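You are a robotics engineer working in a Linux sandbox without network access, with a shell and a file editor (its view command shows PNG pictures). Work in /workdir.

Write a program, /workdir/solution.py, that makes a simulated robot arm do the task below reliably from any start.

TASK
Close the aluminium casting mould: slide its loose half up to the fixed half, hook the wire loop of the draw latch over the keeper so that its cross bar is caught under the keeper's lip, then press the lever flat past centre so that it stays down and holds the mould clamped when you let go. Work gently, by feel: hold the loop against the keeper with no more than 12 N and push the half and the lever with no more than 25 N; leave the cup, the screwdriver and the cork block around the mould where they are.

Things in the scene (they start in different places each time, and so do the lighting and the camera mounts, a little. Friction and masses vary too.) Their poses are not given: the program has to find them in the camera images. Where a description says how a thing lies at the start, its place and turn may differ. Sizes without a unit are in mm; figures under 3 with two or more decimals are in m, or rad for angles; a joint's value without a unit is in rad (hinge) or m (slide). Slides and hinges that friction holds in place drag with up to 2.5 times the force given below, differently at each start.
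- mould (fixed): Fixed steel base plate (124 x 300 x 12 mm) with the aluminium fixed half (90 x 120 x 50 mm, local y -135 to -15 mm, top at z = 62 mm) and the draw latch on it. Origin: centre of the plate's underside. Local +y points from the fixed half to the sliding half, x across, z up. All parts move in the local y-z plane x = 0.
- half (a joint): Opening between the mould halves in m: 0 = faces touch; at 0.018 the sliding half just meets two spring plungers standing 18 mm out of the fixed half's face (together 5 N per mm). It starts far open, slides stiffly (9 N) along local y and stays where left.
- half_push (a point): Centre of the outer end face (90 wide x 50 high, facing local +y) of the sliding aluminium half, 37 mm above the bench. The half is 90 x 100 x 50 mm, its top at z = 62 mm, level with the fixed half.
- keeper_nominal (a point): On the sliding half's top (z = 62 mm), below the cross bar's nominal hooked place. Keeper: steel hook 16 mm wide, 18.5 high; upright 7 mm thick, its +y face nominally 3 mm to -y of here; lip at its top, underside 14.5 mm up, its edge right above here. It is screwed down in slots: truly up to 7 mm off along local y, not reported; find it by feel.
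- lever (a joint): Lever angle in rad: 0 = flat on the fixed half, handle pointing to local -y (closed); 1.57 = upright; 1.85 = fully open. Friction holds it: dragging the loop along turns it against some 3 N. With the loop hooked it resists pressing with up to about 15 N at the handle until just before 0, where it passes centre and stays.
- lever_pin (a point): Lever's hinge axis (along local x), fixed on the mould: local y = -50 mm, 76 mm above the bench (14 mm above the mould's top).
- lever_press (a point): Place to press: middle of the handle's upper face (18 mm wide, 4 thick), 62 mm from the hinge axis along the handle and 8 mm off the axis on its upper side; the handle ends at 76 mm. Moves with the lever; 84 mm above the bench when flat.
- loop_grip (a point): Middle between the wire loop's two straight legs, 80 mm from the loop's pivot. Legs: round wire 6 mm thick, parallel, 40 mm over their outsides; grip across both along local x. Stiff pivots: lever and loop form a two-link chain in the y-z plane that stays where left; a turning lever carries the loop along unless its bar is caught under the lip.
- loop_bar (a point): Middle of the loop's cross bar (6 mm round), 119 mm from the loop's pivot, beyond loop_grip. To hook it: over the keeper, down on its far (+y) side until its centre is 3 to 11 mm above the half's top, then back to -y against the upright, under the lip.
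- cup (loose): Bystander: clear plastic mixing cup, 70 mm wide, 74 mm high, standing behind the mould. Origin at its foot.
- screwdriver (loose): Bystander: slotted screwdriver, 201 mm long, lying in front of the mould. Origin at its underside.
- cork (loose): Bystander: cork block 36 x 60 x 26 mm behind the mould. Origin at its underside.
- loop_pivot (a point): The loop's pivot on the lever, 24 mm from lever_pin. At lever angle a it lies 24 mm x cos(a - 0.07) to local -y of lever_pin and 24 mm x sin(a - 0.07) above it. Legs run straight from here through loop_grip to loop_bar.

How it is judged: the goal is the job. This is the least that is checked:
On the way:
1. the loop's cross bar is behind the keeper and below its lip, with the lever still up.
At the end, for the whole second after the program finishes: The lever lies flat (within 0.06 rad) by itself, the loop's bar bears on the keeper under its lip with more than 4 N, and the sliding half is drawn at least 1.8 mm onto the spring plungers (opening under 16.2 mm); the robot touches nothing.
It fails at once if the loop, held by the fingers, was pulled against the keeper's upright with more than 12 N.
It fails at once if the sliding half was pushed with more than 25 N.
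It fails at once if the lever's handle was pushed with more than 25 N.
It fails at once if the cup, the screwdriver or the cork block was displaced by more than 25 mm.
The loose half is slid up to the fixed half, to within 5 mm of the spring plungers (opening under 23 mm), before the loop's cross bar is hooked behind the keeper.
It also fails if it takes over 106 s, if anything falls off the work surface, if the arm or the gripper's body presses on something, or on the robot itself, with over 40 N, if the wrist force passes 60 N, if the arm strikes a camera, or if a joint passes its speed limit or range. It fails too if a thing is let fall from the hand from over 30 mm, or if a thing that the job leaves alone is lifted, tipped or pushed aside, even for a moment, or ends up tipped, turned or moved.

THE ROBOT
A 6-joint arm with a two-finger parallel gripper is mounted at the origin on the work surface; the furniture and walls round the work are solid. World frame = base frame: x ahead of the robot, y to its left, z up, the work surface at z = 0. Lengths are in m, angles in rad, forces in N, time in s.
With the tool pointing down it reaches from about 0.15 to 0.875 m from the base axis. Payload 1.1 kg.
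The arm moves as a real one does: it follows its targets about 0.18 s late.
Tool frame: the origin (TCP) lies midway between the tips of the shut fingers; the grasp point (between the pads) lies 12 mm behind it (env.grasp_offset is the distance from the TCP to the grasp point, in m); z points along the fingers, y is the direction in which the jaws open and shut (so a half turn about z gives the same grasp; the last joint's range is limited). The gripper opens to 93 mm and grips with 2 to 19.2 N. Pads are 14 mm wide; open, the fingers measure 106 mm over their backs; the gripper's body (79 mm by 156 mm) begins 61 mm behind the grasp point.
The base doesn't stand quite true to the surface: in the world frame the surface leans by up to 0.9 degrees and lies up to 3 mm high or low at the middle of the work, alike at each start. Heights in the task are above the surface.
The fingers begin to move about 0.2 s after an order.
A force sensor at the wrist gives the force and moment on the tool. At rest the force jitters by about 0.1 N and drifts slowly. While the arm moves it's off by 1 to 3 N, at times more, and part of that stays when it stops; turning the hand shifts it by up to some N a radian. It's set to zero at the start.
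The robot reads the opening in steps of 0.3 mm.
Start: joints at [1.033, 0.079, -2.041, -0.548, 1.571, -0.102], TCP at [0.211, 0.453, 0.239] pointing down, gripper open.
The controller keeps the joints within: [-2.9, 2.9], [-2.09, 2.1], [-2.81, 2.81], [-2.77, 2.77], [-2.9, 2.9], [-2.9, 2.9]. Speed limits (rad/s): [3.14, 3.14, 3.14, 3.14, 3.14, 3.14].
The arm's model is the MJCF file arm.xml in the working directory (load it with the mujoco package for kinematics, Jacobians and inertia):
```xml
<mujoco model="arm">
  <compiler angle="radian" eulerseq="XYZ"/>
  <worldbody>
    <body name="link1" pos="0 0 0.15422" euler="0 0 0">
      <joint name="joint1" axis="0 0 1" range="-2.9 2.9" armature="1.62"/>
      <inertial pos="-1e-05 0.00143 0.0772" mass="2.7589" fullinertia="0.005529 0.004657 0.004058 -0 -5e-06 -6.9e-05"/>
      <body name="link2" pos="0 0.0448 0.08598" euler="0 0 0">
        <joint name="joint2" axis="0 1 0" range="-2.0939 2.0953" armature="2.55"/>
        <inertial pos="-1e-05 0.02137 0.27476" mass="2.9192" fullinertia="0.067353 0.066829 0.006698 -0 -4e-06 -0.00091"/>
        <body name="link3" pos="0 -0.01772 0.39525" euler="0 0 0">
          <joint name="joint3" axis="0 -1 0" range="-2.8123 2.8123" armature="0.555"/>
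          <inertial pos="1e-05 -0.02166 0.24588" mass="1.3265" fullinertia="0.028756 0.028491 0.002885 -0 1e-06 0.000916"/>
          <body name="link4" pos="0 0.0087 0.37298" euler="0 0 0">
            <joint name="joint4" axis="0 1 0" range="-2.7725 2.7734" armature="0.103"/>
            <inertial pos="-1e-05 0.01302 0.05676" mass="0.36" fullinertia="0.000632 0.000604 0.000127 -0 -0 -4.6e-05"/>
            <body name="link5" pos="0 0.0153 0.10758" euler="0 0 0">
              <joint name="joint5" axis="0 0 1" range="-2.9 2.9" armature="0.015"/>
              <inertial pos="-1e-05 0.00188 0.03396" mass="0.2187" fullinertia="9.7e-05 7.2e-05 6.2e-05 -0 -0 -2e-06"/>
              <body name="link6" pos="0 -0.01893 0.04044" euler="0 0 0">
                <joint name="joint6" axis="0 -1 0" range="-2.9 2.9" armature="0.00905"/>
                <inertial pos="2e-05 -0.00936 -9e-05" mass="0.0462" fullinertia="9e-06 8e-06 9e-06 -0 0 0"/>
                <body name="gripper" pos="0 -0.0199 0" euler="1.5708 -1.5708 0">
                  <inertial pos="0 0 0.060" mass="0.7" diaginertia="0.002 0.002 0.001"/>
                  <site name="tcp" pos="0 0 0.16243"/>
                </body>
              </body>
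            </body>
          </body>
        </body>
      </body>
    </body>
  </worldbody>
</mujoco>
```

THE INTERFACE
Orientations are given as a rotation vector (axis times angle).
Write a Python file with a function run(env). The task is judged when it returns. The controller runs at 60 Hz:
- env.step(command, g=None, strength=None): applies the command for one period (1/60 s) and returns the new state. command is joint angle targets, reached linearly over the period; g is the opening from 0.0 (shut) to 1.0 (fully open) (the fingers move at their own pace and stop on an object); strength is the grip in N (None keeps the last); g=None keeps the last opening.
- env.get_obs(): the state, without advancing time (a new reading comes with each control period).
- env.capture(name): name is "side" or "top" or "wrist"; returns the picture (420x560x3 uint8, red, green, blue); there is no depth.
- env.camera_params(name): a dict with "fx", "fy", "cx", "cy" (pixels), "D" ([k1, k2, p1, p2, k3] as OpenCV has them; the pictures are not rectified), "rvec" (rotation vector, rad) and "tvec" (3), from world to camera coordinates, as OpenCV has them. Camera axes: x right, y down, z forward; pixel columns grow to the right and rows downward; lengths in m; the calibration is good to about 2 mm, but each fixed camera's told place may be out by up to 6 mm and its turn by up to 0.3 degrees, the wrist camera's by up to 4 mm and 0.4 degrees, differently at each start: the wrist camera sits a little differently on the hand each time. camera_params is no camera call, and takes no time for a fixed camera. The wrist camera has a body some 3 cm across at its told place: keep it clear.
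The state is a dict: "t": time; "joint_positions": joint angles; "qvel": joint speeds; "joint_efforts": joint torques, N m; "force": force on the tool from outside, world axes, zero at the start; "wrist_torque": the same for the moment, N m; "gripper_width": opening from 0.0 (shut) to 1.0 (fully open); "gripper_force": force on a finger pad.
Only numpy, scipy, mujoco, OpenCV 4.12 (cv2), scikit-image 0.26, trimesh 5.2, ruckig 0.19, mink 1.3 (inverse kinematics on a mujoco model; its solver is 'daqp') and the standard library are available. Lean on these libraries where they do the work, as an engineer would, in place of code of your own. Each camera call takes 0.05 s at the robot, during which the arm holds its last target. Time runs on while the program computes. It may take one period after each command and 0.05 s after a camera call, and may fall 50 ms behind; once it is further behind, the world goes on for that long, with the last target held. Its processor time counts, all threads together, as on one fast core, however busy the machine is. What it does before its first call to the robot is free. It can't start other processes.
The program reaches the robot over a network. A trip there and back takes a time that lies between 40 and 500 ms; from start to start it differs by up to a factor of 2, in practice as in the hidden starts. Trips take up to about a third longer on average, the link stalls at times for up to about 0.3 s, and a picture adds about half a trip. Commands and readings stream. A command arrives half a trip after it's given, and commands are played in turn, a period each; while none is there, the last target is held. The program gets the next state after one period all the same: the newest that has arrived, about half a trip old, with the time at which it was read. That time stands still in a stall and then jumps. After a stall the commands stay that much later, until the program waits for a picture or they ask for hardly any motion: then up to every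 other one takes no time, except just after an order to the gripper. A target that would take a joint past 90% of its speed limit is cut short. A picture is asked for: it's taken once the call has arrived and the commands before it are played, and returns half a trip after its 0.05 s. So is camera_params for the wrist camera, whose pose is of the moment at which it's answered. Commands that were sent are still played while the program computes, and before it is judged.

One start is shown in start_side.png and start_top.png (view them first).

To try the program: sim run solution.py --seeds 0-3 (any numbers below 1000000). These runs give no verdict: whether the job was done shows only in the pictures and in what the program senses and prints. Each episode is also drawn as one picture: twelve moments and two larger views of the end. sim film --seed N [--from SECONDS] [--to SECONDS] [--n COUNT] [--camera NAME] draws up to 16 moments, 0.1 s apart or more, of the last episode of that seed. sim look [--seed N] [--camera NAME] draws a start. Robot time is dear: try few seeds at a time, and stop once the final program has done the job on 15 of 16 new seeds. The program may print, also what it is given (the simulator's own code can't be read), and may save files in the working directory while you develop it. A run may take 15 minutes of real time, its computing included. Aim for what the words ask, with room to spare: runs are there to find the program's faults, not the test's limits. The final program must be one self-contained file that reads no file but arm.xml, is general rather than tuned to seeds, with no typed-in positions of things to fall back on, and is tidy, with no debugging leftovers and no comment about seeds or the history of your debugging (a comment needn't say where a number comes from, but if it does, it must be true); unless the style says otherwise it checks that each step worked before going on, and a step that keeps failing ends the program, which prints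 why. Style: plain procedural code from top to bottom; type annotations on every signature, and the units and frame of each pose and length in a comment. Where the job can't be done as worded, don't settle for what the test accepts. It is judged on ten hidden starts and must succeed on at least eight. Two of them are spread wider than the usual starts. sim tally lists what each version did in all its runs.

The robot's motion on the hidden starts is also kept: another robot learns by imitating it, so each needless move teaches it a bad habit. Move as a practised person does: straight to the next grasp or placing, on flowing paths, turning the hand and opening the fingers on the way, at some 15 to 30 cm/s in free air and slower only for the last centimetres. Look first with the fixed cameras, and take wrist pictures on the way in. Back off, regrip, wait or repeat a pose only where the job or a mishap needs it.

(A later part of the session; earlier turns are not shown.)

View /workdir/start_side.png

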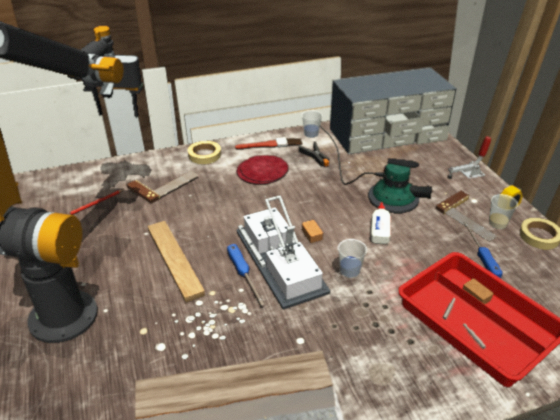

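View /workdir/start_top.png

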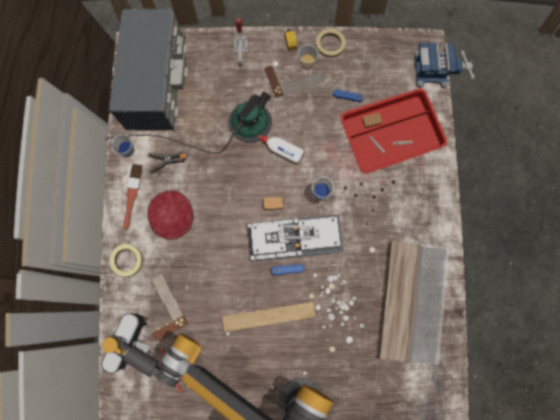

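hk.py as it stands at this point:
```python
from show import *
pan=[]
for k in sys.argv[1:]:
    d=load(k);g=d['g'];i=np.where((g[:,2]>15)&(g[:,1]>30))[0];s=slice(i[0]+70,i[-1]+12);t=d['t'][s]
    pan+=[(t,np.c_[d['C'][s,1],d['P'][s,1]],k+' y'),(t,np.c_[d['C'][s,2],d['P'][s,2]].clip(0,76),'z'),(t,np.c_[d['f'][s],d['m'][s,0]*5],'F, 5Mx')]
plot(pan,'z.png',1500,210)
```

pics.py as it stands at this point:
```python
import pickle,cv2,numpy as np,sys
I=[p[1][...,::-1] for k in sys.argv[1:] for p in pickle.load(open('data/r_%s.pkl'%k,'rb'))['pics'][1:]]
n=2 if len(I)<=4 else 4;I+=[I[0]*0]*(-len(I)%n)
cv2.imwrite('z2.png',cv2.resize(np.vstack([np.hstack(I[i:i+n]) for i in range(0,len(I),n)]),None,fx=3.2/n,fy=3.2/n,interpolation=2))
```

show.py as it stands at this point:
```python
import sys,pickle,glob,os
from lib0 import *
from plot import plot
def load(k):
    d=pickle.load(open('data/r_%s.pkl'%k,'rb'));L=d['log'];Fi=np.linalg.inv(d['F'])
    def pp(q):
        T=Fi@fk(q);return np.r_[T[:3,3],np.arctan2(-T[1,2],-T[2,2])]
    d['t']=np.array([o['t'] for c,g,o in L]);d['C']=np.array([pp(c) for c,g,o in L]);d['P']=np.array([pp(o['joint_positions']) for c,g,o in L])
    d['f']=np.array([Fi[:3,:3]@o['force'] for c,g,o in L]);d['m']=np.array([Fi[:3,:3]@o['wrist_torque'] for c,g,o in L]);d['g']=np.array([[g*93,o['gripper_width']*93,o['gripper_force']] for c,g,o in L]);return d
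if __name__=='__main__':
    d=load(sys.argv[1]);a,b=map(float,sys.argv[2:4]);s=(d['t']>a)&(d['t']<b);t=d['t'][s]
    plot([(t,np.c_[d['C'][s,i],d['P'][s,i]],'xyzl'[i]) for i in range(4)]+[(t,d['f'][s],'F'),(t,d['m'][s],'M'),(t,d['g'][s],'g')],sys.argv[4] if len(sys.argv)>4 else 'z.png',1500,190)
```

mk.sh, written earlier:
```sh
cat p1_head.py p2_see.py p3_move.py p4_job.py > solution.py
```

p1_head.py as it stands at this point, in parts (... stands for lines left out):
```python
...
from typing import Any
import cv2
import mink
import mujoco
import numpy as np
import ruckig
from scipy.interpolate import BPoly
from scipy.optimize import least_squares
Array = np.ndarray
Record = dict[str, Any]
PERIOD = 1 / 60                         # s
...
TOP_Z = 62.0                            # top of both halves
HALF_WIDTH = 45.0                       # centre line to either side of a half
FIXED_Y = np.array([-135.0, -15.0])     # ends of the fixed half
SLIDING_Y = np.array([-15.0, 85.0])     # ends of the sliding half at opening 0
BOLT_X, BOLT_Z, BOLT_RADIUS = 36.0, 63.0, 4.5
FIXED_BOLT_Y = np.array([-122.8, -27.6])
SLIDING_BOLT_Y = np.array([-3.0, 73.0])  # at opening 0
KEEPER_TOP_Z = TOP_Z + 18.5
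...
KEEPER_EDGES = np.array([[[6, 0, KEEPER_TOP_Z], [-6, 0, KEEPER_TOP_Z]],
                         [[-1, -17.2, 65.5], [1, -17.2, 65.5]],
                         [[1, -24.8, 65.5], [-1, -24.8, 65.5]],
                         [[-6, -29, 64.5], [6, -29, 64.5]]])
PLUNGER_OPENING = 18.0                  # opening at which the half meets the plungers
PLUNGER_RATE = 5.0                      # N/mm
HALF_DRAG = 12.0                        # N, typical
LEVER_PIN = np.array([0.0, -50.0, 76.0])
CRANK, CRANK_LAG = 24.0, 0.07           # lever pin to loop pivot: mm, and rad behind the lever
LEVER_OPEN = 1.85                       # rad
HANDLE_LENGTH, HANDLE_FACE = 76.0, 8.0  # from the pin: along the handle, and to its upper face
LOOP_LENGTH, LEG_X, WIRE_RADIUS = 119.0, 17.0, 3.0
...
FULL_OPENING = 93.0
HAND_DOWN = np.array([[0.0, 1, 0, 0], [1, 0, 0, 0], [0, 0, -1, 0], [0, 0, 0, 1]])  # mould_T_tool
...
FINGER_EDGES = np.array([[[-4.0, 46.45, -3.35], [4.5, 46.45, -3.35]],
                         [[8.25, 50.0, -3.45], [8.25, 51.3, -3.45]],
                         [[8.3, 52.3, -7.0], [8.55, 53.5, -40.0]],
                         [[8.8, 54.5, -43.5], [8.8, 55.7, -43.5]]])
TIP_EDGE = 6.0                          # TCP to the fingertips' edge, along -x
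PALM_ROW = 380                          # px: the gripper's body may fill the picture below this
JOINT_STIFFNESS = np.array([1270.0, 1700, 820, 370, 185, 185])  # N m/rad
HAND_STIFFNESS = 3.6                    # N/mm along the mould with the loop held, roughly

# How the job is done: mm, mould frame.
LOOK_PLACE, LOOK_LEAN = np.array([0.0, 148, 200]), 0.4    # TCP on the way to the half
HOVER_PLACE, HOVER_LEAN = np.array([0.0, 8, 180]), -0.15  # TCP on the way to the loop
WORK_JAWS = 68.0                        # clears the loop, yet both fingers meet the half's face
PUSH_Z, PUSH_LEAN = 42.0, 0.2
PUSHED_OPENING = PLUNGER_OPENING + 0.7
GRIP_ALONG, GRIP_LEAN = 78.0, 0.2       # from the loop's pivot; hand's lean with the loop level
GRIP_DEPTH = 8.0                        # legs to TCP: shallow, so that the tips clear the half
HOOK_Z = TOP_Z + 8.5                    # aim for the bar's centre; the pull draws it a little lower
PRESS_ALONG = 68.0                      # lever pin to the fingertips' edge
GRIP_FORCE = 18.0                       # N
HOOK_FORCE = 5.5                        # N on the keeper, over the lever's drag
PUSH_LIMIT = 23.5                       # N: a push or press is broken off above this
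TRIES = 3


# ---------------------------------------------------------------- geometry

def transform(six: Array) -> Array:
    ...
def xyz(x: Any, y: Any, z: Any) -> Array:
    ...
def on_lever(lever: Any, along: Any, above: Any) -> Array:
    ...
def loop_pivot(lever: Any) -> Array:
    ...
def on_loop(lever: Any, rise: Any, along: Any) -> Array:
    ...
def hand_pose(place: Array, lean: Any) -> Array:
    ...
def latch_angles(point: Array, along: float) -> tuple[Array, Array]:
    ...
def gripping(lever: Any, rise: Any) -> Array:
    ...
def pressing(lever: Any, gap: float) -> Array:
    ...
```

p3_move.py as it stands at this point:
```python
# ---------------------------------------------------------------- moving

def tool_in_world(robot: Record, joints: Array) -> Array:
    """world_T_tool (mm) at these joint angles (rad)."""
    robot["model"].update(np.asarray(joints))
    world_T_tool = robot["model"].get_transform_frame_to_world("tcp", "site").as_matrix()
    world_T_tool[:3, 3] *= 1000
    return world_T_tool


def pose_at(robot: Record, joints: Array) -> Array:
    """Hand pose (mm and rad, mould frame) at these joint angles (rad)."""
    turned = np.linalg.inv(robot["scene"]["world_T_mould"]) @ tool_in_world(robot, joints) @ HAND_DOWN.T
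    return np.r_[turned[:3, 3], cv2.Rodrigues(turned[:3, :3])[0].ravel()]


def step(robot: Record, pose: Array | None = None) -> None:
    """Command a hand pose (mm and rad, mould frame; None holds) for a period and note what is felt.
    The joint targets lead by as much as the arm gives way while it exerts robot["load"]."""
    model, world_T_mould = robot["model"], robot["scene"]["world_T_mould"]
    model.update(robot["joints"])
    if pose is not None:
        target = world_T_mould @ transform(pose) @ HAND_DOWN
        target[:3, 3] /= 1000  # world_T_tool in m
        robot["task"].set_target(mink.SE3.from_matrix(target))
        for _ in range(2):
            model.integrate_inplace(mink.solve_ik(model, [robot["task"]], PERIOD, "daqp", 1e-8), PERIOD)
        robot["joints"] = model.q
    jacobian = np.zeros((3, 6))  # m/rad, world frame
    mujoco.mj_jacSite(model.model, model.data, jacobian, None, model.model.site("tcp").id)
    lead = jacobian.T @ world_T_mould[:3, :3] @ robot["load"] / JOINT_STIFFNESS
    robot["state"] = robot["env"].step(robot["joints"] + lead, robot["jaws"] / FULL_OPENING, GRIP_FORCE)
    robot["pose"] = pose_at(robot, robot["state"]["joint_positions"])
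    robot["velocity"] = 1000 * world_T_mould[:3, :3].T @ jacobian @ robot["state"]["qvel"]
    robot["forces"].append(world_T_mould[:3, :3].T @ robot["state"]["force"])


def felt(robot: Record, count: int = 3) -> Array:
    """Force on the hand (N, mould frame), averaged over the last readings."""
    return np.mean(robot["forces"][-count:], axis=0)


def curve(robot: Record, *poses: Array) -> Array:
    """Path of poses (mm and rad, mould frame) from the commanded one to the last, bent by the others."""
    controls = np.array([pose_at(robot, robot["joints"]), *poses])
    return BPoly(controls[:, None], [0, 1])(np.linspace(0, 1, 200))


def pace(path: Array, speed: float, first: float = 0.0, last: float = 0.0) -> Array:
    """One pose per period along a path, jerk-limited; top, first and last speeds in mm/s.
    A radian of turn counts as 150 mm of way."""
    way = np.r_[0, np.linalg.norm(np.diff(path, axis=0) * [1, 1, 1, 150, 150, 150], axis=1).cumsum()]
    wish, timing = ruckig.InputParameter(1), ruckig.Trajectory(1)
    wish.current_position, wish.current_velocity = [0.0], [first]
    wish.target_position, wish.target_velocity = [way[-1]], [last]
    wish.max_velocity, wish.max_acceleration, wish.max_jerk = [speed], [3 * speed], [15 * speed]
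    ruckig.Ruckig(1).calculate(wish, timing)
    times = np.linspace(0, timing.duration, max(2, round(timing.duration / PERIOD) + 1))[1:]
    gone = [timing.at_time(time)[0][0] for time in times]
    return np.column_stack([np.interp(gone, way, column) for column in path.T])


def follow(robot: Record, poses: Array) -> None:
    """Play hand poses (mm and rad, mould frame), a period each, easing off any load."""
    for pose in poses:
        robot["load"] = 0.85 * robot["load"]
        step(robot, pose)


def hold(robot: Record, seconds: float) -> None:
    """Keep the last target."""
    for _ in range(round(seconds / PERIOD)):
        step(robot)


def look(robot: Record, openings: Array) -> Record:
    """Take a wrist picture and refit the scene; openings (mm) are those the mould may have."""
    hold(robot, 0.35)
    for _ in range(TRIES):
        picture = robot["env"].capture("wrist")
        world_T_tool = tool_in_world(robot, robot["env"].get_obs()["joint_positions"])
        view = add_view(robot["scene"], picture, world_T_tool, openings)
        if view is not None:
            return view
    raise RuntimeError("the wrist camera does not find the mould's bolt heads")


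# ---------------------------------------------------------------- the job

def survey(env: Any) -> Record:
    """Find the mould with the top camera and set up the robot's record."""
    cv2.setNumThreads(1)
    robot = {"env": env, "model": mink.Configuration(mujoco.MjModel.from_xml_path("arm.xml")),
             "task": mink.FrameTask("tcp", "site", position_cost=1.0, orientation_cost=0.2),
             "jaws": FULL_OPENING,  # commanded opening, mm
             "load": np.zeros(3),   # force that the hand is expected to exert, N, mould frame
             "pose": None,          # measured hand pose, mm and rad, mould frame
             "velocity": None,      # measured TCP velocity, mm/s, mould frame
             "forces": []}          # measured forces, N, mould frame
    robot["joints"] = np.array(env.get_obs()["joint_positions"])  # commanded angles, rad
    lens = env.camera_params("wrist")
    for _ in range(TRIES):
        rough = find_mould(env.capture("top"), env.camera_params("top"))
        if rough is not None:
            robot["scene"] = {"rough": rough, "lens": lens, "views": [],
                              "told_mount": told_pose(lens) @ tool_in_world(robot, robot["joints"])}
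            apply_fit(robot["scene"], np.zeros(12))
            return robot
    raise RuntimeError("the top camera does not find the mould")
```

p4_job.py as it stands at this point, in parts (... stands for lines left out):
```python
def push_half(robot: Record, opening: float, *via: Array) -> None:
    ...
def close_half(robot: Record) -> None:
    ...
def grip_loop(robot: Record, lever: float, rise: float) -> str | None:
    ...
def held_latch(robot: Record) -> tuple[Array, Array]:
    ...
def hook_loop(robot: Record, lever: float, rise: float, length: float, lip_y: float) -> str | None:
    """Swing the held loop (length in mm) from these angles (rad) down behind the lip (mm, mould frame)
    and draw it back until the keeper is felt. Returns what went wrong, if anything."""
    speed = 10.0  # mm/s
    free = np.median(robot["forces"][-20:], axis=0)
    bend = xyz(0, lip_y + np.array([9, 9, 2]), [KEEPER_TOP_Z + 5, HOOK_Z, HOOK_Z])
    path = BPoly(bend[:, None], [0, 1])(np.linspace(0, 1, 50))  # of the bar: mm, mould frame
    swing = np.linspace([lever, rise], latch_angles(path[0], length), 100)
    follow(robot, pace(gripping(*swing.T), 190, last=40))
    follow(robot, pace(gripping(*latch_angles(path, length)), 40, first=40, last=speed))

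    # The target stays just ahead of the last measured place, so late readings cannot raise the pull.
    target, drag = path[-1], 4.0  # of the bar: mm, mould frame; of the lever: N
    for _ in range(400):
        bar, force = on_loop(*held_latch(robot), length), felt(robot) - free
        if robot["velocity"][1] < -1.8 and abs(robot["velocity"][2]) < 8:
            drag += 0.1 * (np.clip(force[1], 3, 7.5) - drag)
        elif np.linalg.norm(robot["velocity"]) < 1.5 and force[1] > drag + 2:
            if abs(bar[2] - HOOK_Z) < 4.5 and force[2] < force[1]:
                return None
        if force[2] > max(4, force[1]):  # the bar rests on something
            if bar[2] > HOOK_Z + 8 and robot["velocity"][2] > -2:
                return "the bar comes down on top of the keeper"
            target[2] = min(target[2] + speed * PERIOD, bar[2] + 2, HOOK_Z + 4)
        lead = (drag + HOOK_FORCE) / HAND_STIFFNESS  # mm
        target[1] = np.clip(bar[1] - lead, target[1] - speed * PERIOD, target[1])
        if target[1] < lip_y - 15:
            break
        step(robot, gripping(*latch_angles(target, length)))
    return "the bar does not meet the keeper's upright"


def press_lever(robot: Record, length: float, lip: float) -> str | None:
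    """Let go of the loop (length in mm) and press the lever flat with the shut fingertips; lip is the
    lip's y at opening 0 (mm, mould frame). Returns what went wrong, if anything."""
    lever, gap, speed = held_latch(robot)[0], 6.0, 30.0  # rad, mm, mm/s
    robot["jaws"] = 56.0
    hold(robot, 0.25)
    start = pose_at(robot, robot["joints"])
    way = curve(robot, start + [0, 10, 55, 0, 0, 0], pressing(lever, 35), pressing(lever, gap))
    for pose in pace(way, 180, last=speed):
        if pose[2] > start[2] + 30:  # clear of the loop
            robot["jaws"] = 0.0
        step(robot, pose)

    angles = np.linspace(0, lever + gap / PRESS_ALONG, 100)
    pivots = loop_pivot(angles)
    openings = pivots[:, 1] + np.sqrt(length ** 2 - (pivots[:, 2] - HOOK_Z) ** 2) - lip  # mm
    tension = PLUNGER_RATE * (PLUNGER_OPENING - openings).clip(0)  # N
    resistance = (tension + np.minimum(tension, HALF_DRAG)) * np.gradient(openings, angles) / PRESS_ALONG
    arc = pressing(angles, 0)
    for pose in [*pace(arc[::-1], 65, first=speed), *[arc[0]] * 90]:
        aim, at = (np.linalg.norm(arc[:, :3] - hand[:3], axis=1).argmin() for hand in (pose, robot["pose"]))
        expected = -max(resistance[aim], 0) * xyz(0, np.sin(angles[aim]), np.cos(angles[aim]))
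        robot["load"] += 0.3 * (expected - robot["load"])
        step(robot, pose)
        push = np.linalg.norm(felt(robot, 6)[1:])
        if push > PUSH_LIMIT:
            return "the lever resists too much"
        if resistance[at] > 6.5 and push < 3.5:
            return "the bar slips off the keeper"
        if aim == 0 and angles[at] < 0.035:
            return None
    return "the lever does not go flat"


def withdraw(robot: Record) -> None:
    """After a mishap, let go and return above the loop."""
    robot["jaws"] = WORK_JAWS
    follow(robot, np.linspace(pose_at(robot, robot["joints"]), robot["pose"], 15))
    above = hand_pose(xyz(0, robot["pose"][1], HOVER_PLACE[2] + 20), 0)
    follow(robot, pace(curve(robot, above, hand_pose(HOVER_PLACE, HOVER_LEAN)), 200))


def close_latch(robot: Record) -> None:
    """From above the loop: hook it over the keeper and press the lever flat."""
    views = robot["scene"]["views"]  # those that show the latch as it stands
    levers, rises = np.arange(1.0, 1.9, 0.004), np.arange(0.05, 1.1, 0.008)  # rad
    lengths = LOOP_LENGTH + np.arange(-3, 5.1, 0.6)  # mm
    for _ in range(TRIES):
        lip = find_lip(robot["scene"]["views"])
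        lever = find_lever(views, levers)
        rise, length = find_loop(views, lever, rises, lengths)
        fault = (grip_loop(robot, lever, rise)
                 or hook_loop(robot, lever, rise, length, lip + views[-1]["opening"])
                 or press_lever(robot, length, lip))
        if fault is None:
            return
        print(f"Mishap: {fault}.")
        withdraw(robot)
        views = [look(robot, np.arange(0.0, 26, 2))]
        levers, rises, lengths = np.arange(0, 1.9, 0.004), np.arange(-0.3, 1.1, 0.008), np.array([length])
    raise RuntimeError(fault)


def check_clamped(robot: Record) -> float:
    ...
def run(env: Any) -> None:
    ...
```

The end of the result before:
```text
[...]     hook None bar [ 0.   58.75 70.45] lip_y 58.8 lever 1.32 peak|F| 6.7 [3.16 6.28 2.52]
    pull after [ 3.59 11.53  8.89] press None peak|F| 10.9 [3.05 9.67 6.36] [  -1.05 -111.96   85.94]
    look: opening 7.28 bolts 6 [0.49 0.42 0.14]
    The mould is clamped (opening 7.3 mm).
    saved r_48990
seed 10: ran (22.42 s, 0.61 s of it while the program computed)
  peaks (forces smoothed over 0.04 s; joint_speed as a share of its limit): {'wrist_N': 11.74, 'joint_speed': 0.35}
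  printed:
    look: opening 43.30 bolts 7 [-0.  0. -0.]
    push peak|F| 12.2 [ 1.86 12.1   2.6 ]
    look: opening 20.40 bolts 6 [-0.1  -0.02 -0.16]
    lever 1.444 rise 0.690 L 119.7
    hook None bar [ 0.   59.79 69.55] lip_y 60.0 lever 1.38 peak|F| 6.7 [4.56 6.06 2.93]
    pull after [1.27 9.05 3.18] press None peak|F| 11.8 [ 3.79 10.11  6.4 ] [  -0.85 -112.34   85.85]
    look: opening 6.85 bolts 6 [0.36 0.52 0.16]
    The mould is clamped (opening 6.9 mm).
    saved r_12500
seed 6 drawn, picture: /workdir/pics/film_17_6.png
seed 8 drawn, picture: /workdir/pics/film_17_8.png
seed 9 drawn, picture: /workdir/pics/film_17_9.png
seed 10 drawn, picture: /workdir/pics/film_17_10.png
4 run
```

```bash
cd /workdir; python hk.py 25747 10858 48990; python pics.py 25747; sim film --seed 6 --from 12.5 --to 21 --n 9 --camera wrist
```

View /workdir/z.png

View /workdir/z2.png

```text
picture: /workdir/pics/part_0_6.png
```

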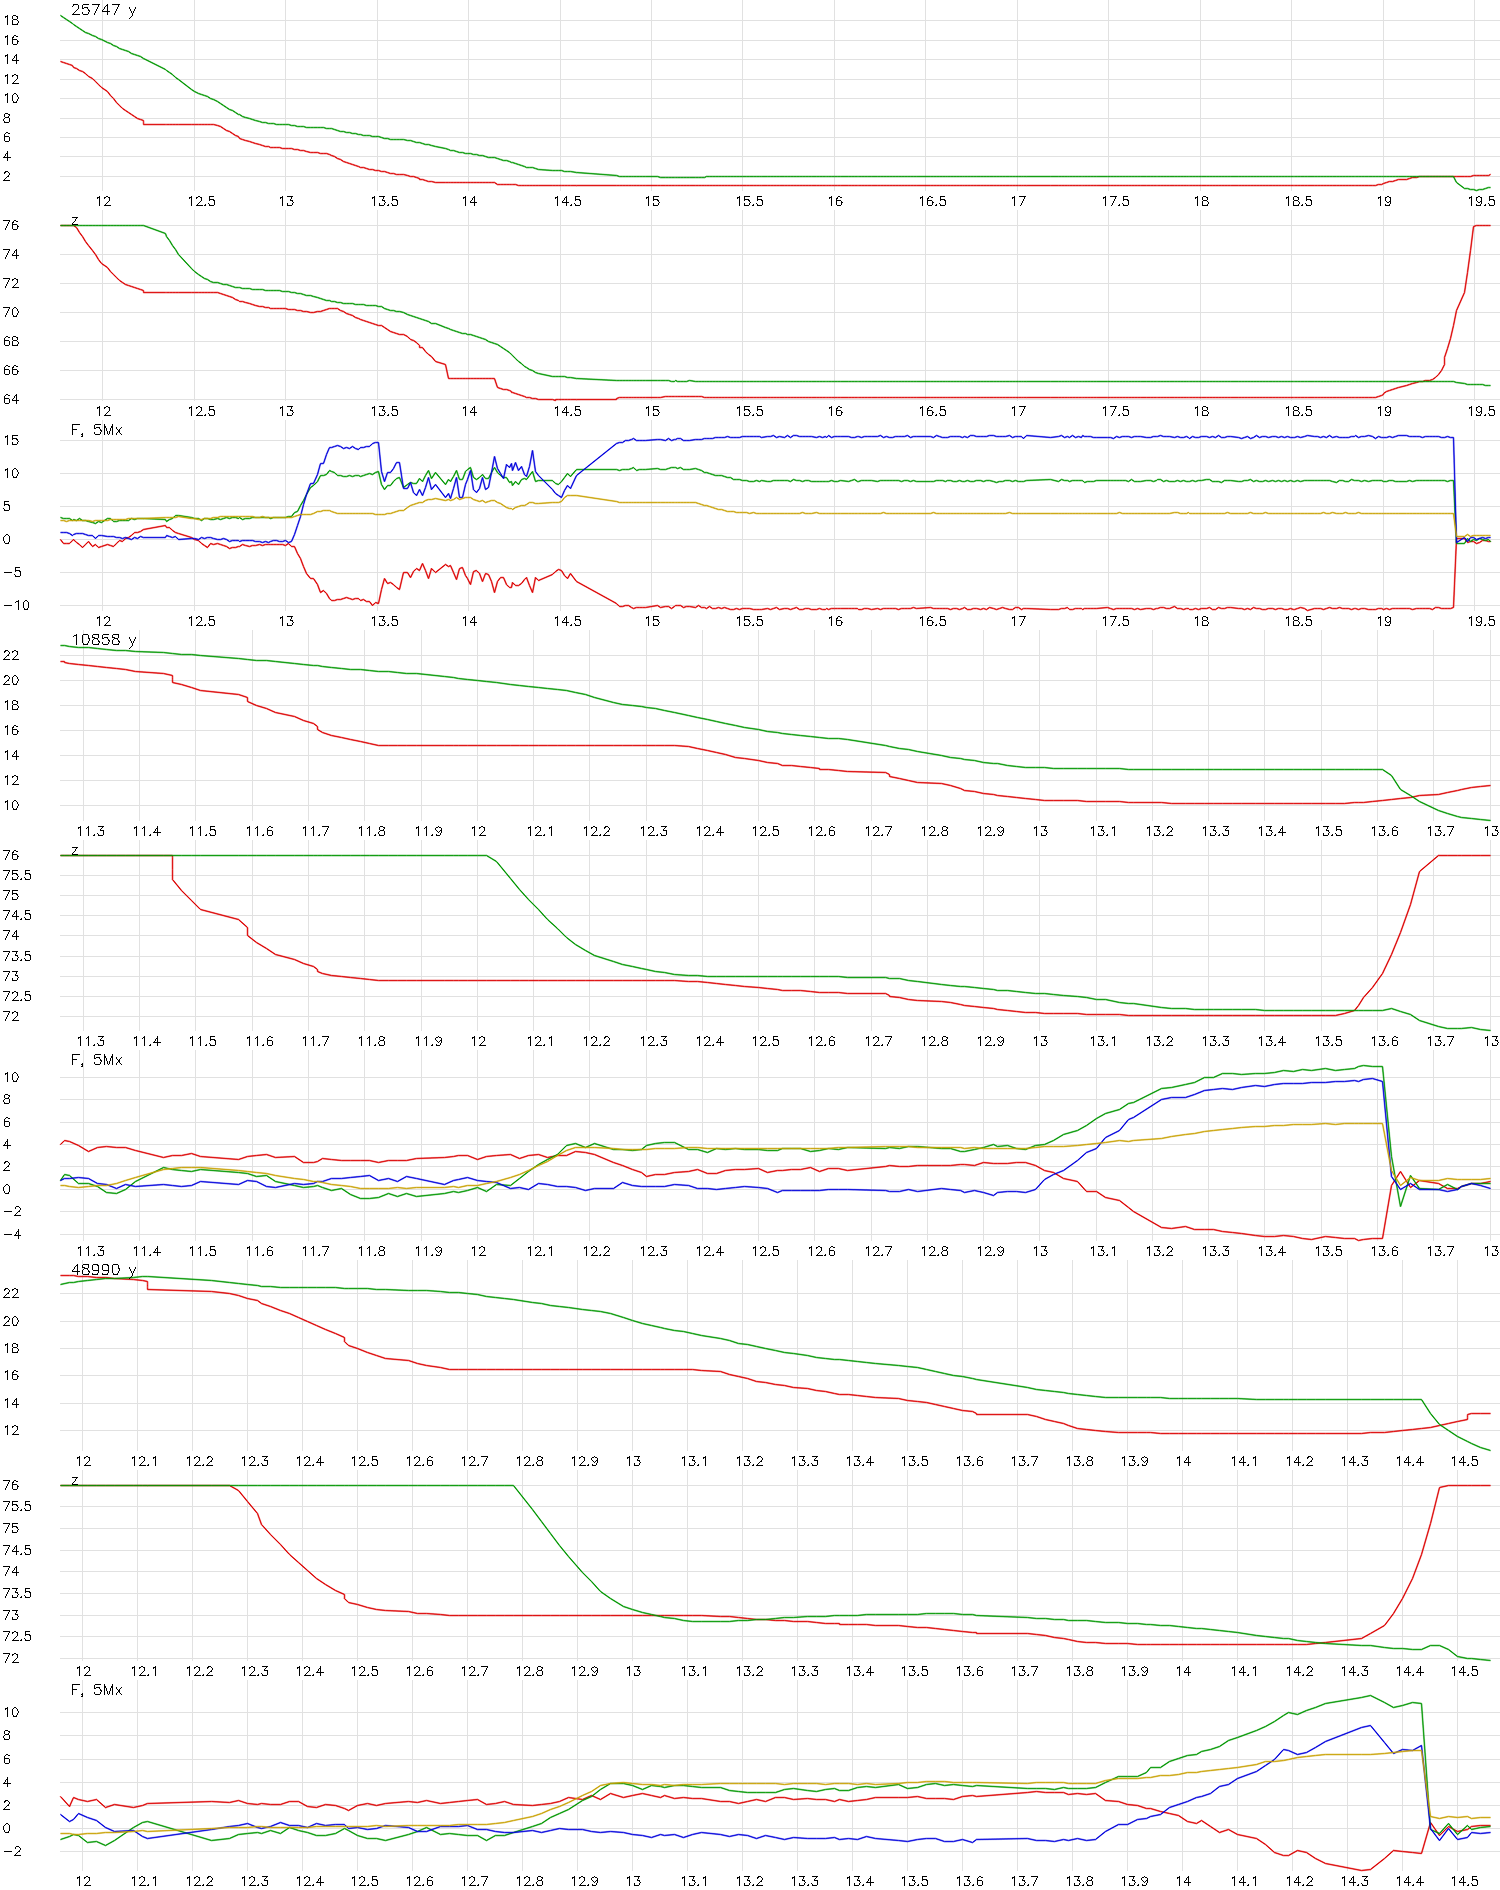

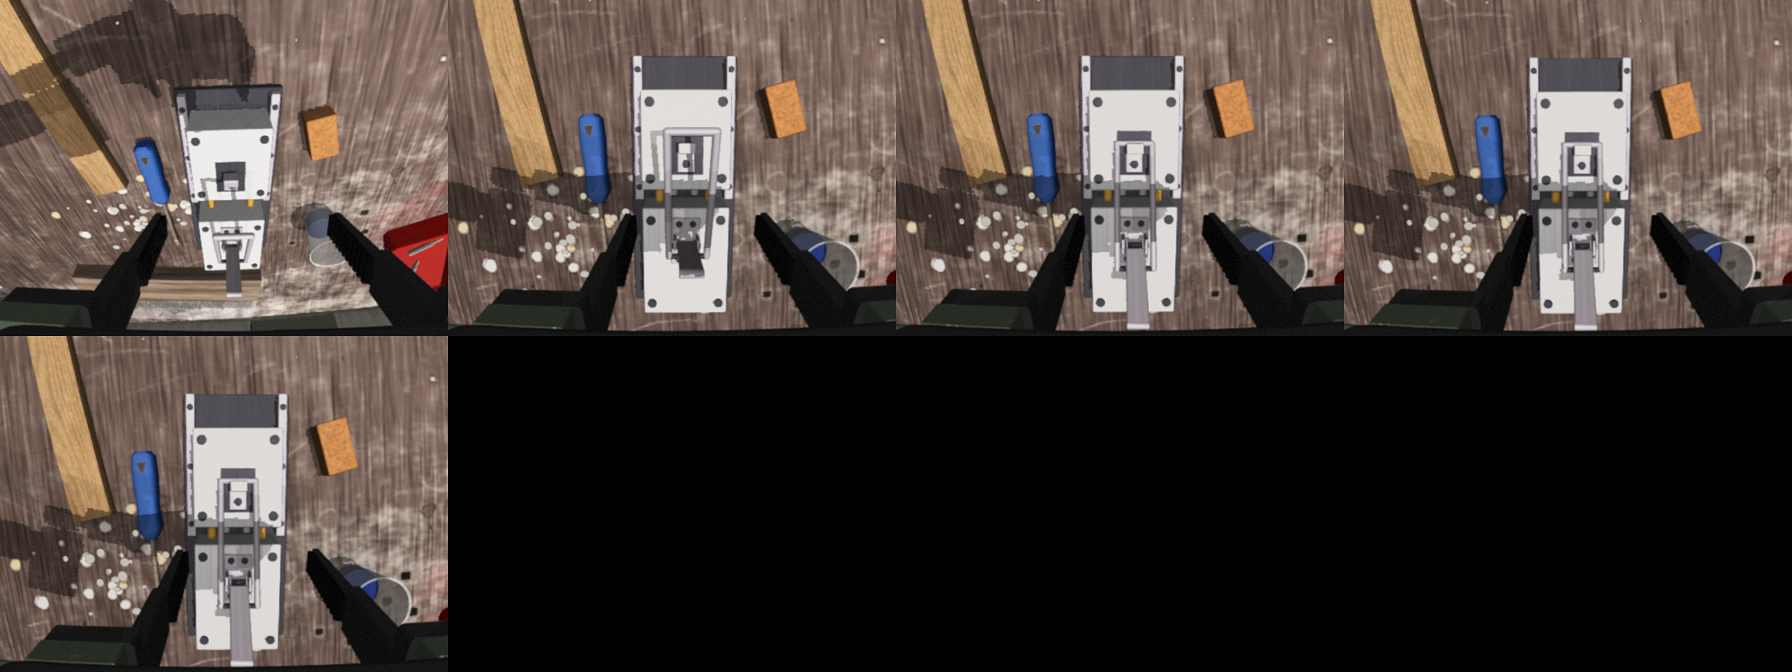

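```bash
cd /workdir; python - <<'E'
def sub(s,a,b):
    assert a in s,a
    return s.replace(a,b)
s=open('p1_head.py').read()
s=sub(s,"HAND_STIFFNESS = 3.6                    # N/mm along the mould with the loop held, roughly\n","")
s=sub(s,"HOOK_FORCE = 5.5 ","HOOK_FORCE = 4.5 ")
s=sub(s,"HOOK_Z = TOP_Z + 8.5                    # aim for the bar's centre; the pull draws it a little lower","HOOK_Z = TOP_Z + 7.5                    # centre of the hooked cross bar")
open('p1_head.py','w').write(s)
s=open('p3_move.py').read()
s=sub(s,'''             "forces": []''','''             "lever": None,         # the lever's angle as last seen or felt, rad
             "forces": []''')
open('p3_move.py','w').write(s)
s=open('p4_job.py').read()
s=sub(s,'[9, 9, 2]','[9, 9, 3]')
a=s.index('    # The target stays just ahead');b=s.index('def press_lever')
s=s[:a]+'''    # Pull with a set force from the last measured place, so that late readings cannot raise it.
    aim, drag = path[-1], 3.5  # of the bar: mm, mould frame; of the lever: N
    for _ in range(300):
        robot["lever"], rise = held_latch(robot)
        bar, force = on_loop(robot["lever"], rise, length), felt(robot) - free
        _, speed_y, speed_z = robot["velocity"]
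        if bar[1] > lip_y + 3 and force[2] > max(4, force[1] / 2):  # the bar rests on something
            if bar[2] > HOOK_Z + 8 and speed_z > -2:
                return "the bar comes down on top of the keeper"
            aim[2] = np.clip(bar[2] + 2, aim[2], min(aim[2] + speed * PERIOD, HOOK_Z + 5))
        elif abs(speed_y) < 1.5 and force[1] > drag + 2 and abs(bar[2] - aim[2]) < 4:
            return None
        elif speed_y < -2 and abs(speed_z) < 8:
            drag += 0.1 * (np.clip(force[1], 3, 7.5) - drag)
        if bar[1] < lip_y - 12:
            break
        aim[1] = np.clip(bar[1], aim[1] - speed * PERIOD, aim[1])
        level_y = min(lip_y + 3, aim[1] + 4)  # the last bit is level: the stopped loop cannot sink
        pose = gripping(*latch_angles(xyz(0, level_y, aim[2]), length))
        pose[1] += aim[1] - level_y
        robot["load"] += 0.08 * (xyz(0, -drag - HOOK_FORCE, 0) - robot["load"])
        step(robot, pose)
    return "the bar does not meet the keeper's upright"


'''+s[b:]
s=sub(s,'lever, gap, speed = held_latch(robot)[0], 6.0','lever, gap, speed = robot["lever"], 6.0')
s=sub(s,'''    hold(robot, 0.25)
    start = pose_at(robot, robot["joints"])
''','''    for _ in range(15):  # ease the pull while the fingers open
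        robot["load"] *= 0.95
        step(robot)
    start = pose_at(robot, robot["joints"])
''')
s=sub(s,'''        push = np.linalg.norm(felt(robot, 6)[1:])
''','''        robot["lever"], push = (angles[aim] + angles[at]) / 2, np.linalg.norm(felt(robot, 6)[1:])
''')
s=sub(s,'''curve(robot, above, hand_pose(HOVER_PLACE, HOVER_LEAN)), 200''','''curve(robot, above, hand_pose(HOVER_PLACE, 0.2)), 200''')
s=sub(s,"let go and return above the loop.","let go and return above the loop, leaning so that a lowered lever is in view.")
s=sub(s,'''        lever = find_lever(views, levers)''','''        lever = robot["lever"] = find_lever(views, levers)''')
s=sub(s,'''        levers, rises, lengths = np.arange(0, 1.9, 0.004), np.arange(-0.3, 1.1, 0.008), np.array([length])
''','''        levers = np.clip(robot["lever"] + np.arange(-0.35, 0.35, 0.004), 0, LEVER_OPEN)
        rises, lengths = np.arange(-0.3, 1.1, 0.008), length + np.array([-0.6, 0, 0.6])
''')
open('p4_job.py','w').write(s)
E
sh mk.sh; sim run wrap.py --seeds 6,8,11; python hk.py 25747 10858
```

View /workdir/z.png

```text
seed 6: ran (20.12 s, 0.64 s of it while the program computed)
  peaks (forces smoothed over 0.04 s; joint_speed as a share of its limit): {'wrist_N': 15.43, 'joint_speed': 0.28}
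  printed:
    look: opening 41.56 bolts 8 [-0.    0.    0.02]
    push peak|F| 15.9 [ 4.49 13.    9.15]
    look: opening 19.25 bolts 8 [-0.09  0.21 -0.17]
    lever 1.620 rise 0.393 L 121.7
    hook None bar [ 0.   53.72 70.74] lip_y 51.9 lever 0.93 peak|F| 5.9 [2.34 5.81 2.53]
    pull after [0.91 9.75 1.34] press None peak|F| 6.3 [2.85 2.4  5.83] [  -0.87 -111.48   85.94]
    look: opening 13.42 bolts 6 [0.33 0.75 0.01]
    The mould is clamped (opening 13.4 mm).
    saved r_25747
seed 8: ran (19.98 s, 0.62 s of it while the program computed)
  peaks (forces smoothed over 0.04 s; joint_speed as a share of its limit): {'wrist_N': 17.06, 'joint_speed': 0.32}
  printed:
    look: opening 45.47 bolts 8 [-0.    0.    0.02]
    push peak|F| 13.5 [ 2.11 12.86  4.65]
    look: opening 19.76 bolts 8 [ 0.09 -0.03 -0.14]
    lever 1.548 rise 0.493 L 120.5
    hook None bar [ 0.   58.02 70.57] lip_y 57.9 lever 1.24 peak|F| 6.8 [4.37 6.13 2.31]
    pull after [ 2.73 10.97  4.04] press None peak|F| 10.0 [3.86 8.23 6.38] [  -1.92 -111.67   85.46]
    look: opening 8.56 bolts 6 [0.46 0.37 0.11]
    The mould is clamped (opening 8.6 mm).
    saved r_10858
seed 11: ran (22.56 s, 0.6 s of it while the program computed)
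  peaks (forces smoothed over 0.04 s; joint_speed as a share of its limit): {'wrist_N': 13.09, 'joint_speed': 0.28}
  printed:
    look: opening 54.77 bolts 8 [0.   0.   0.02]
    push peak|F| 14.4 [ 3.39 12.95  6.  ]
    look: opening 18.60 bolts 8 [ 0.14  0.19 -0.06]
    lever 1.636 rise 0.411 L 120.8
    hook None bar [ 0.   56.35 69.43] lip_y 55.8 lever 1.15 peak|F| 8.0 [4.55 7.14 2.87]
    pull after [2.91 7.32 2.65] press None peak|F| 9.4 [2.74 6.02 7.93] [  -0.49 -111.93   85.56]
    look: opening 9.40 bolts 6 [0.46 0.6  0.03]
    The mould is clamped (opening 9.4 mm).
    saved r_80389
seed 6 drawn, picture: /workdir/pics/film_20_6.png
seed 8 drawn, picture: /workdir/pics/film_20_8.png
seed 11 drawn, picture: /workdir/pics/film_20_11.png
3 run
```

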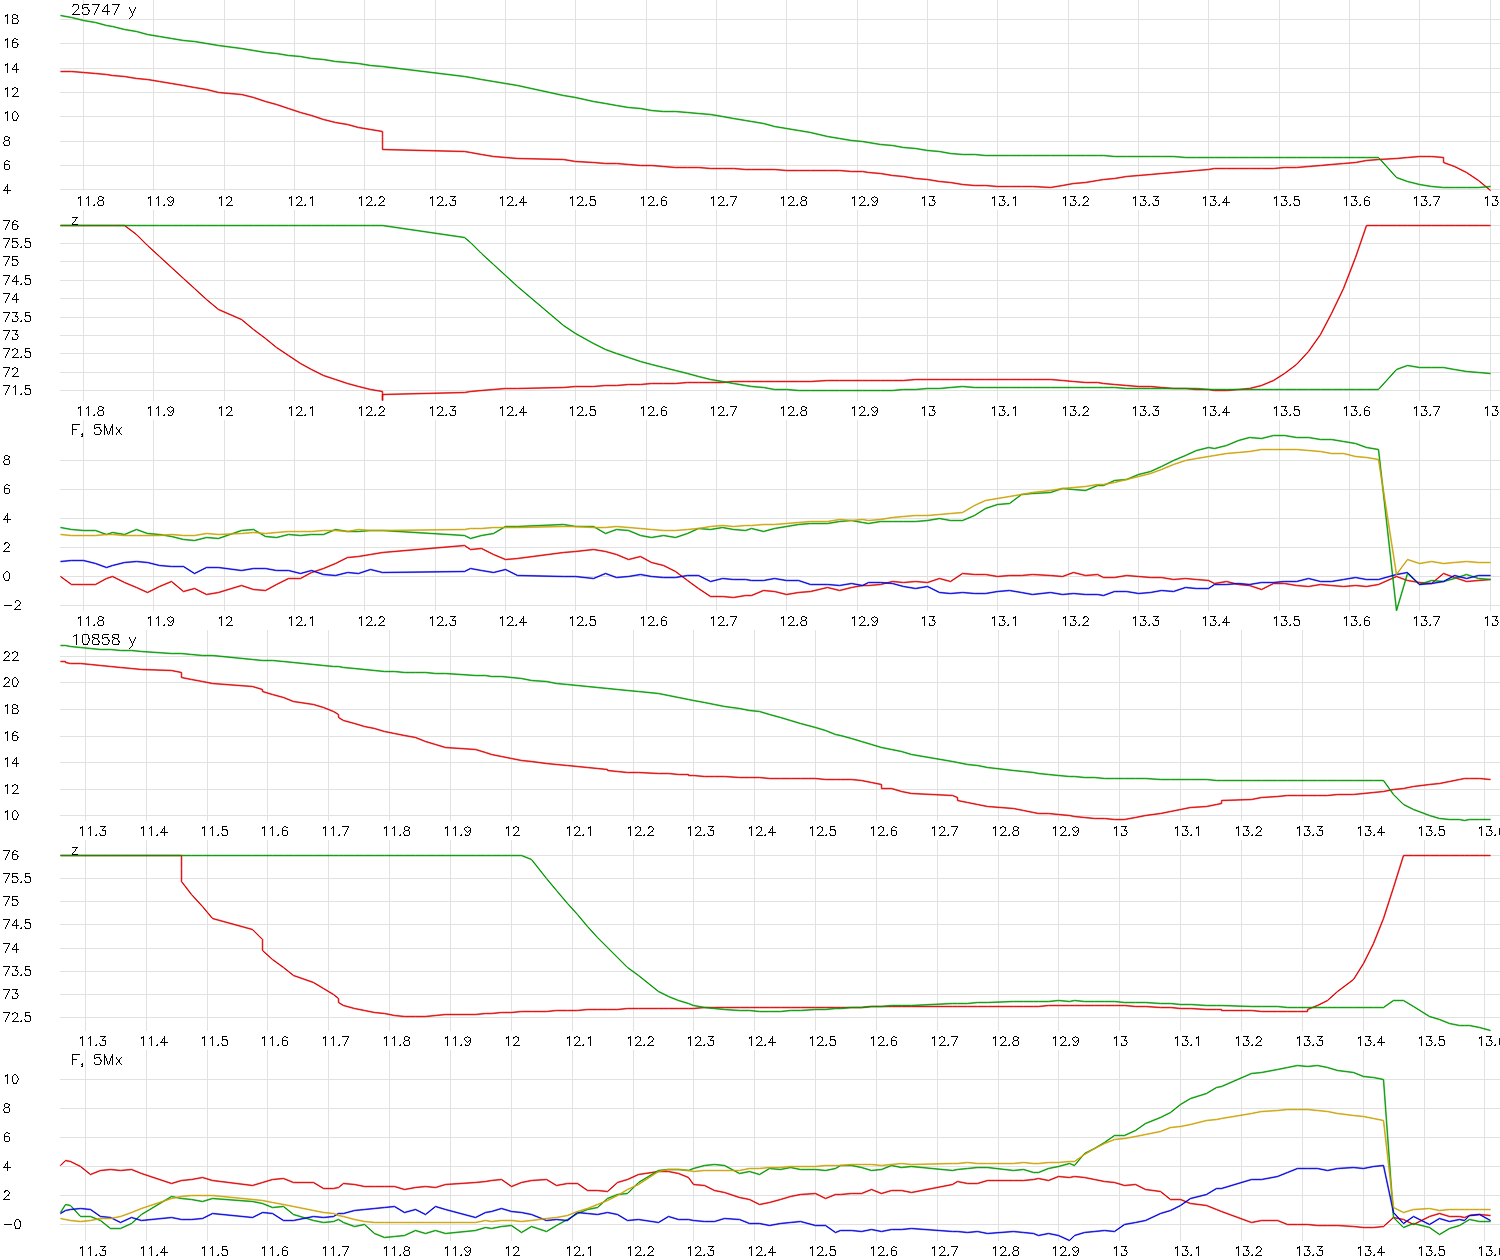

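```bash
cd /workdir; cat > es.py <<'E'
from show import *
np.set_printoptions(precision=2,suppress=True,linewidth=170)
pan=[]
for k in sys.argv[1:]:
    d=load(k);i=np.where((d['P'][:,1]<-100)&(d['P'][:,2]<87))[0];j=i[d['P'][i,2].argmin()]
    print(k,'stop |F| %.1f'%np.linalg.norm(d['f'][i],axis=1).max(),abs(d['f'][i]).max(0),'min z',d['P'][j],'cmd',d['C'][d['C'][:,1]<-100,2].min().round(2))
    s=slice(i[0]-70,i[-1]+3);t=d['t'][s];pan+=[(t,np.c_[d['C'][s,2],d['P'][s,2]].clip(0,95),k+' z'),(t,d['f'][s],'F')]
plot(pan[:6],'z.png',1400,200)
E
python es.py 10858 25747 80389 48990 12500 09158 86409 70713 45966
```

View /workdir/z.png

```text
10858 stop |F| 17.1 [10.65  2.27 13.27] min z [  -1.99 -112.12   84.02    0.  ] cmd 83.77
25747 stop |F| 10.7 [6.45 2.   8.35] min z [  -0.62 -112.59   84.33    0.  ] cmd 83.88
80389 stop |F| 12.6 [ 7.06  0.81 10.5 ] min z [  -0.66 -112.65   84.45    0.  ] cmd 83.79
48990 stop |F| 11.2 [7.   2.08 8.98] min z [  -0.61 -112.67   84.69    0.  ] cmd 83.63
12500 stop |F| 11.4 [6.99 1.21 9.31] min z [  -0.6  -112.92   84.73   -0.  ] cmd 83.55
09158 stop |F| 13.4 [ 8.    2.29 10.63] min z [  -0.43 -112.59   84.69    0.  ] cmd 83.64
86409 stop |F| 7.4 [4.37 1.68 5.7 ] min z [  -0.49 -112.63   84.14    0.  ] cmd 83.76
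70713 stop |F| 8.7 [5.24 1.7  6.85] min z [  -0.04 -113.04   84.27    0.  ] cmd 83.45
45966 stop |F| 14.1 [ 8.14  2.18 11.43] min z [   0.13 -112.82   84.84   -0.01] cmd 82.65
```

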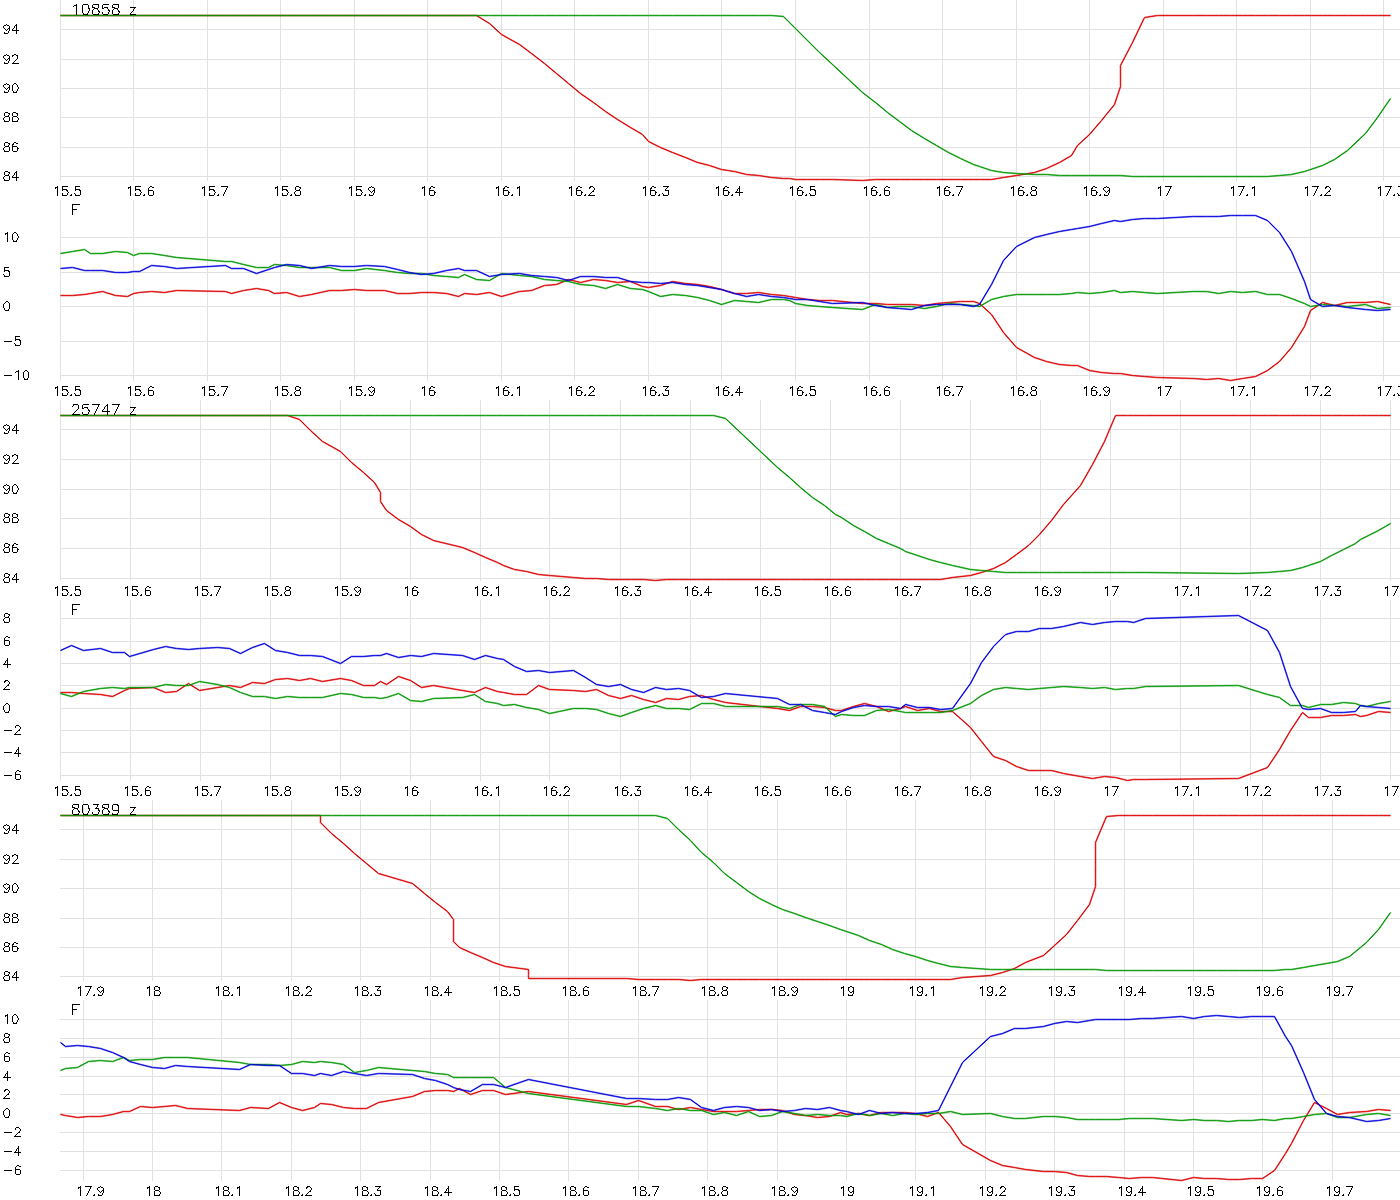

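```bash
cd /workdir; python - <<'E'
def sub(s,a,b):
    assert a in s,a
    return s.replace(a,b)
s=open('p1_head.py').read()
s=sub(s,"HOOK_FORCE = 4.5 ","HOOK_FORCE = 3.7 ")
s=sub(s,"GRIP_FORCE = 18.0","PRESSED_LEVER = 0.022                   # rad: past centre, and just short of the hard stop\nGRIP_FORCE = 18.0")
open('p1_head.py','w').write(s)
s=open('p4_job.py').read()
s=sub(s,"np.linspace(0, lever + gap / PRESS_ALONG, 100)","np.linspace(PRESSED_LEVER, lever + gap / PRESS_ALONG, 150)  # rad")
s=sub(s,"angles[at] < 0.035","angles[at] < 0.05")
s=sub(s,"aim, drag = path[-1], 3.5  # of the bar: mm, mould frame; of the lever: N","aim, drag, moved = path[-1], 3.5, False  # aim of the bar: mm, mould frame; the lever's drag: N")
s=sub(s,"elif abs(speed_y) < 1.5 and force[1] > drag + 2 and","elif moved and abs(speed_y) < 1.5 and force[1] > drag + 1.8 and")
s=sub(s,'''        elif speed_y < -2 and abs(speed_z) < 8:
            drag += 0.1 * (np.clip(force[1], 3, 7.5) - drag)''','''        elif speed_y < -2 and abs(speed_z) < 15:
            drag, moved = drag + 0.15 * (np.clip(force[1], 2, 7.5) - drag), True''')
s=sub(s,"-drag - HOOK_FORCE","-max(drag, 3.5) - HOOK_FORCE")
open('p4_job.py','w').write(s)
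E
sh mk.sh; cat wrap.py > inj.py; cat >> inj.py <<'E'
cnt={'p':0,'h':0}
ph,hl=G['push_half'],G['hook_loop']
def push(*a):
    cnt['p']+=1;G['PUSHED_OPENING']=23.5 if cnt['p']==1 else 18.7;return ph(*a)
def hook(r,lever,rise,L,lip):
    cnt['h']+=1
    if cnt['h']>1:return hl(r,lever,rise,L,lip+4)
    e=G['latch_angles'](np.array([0,lip+7,70.]),L);G['follow'](r,G['pace'](G['gripping'](*np.linspace([lever,rise],e,100).T),150));G['hold'](r,.7);r['lever']=G['held_latch'](r)[0]
G['push_half'],G['hook_loop']=push,hook
E
sim run inj.py --seeds 12
```

```text
seed 12: ran (36.36 s, 1.38 s of it while the program computed)
  peaks (forces smoothed over 0.04 s; joint_speed as a share of its limit): {'wrist_N': 13.57, 'joint_speed': 0.33}
  printed:
    look: opening 49.61 bolts 8 [-0. -0.  0.]
    push peak|F| 13.7 [ 3.25 12.64  4.72]
    look: opening 24.08 bolts 7 [-0.03 -0.13  0.02]
    push peak|F| 13.3 [ 3.04 12.63  3.87]
    look: opening 18.65 bolts 8 [ 0.06 -0.05  0.11]
    lever 1.468 rise 0.504 L 119.8
    pull after [1.91 4.44 0.92] press the bar slips off the keeper peak|F| 2.3 [0.96 2.3  1.25] [ -0.09 -54.76 140.43]
    Mishap: the bar slips off the keeper.
    look: opening 18.75 bolts 7 [ 0.04  0.28 -0.13]
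    lever 1.029 rise 0.519 L 120.7
    hook None bar [ 0.   63.55 67.82] lip_y 66.0 lever 1.52 peak|F| 7.0 [3.26 6.81 2.85]
    pull after [ 2.2  10.9   2.85] press None peak|F| 14.2 [ 1.25 12.44  8.2 ] [  -0.65 -112.67   87.02]
    look: opening 4.10 bolts 6 [0.42 0.41 0.15]
    The mould is clamped (opening 4.1 mm).
    saved r_79653
seed 12 drawn, picture: /workdir/pics/film_21_12.png
1 run
```

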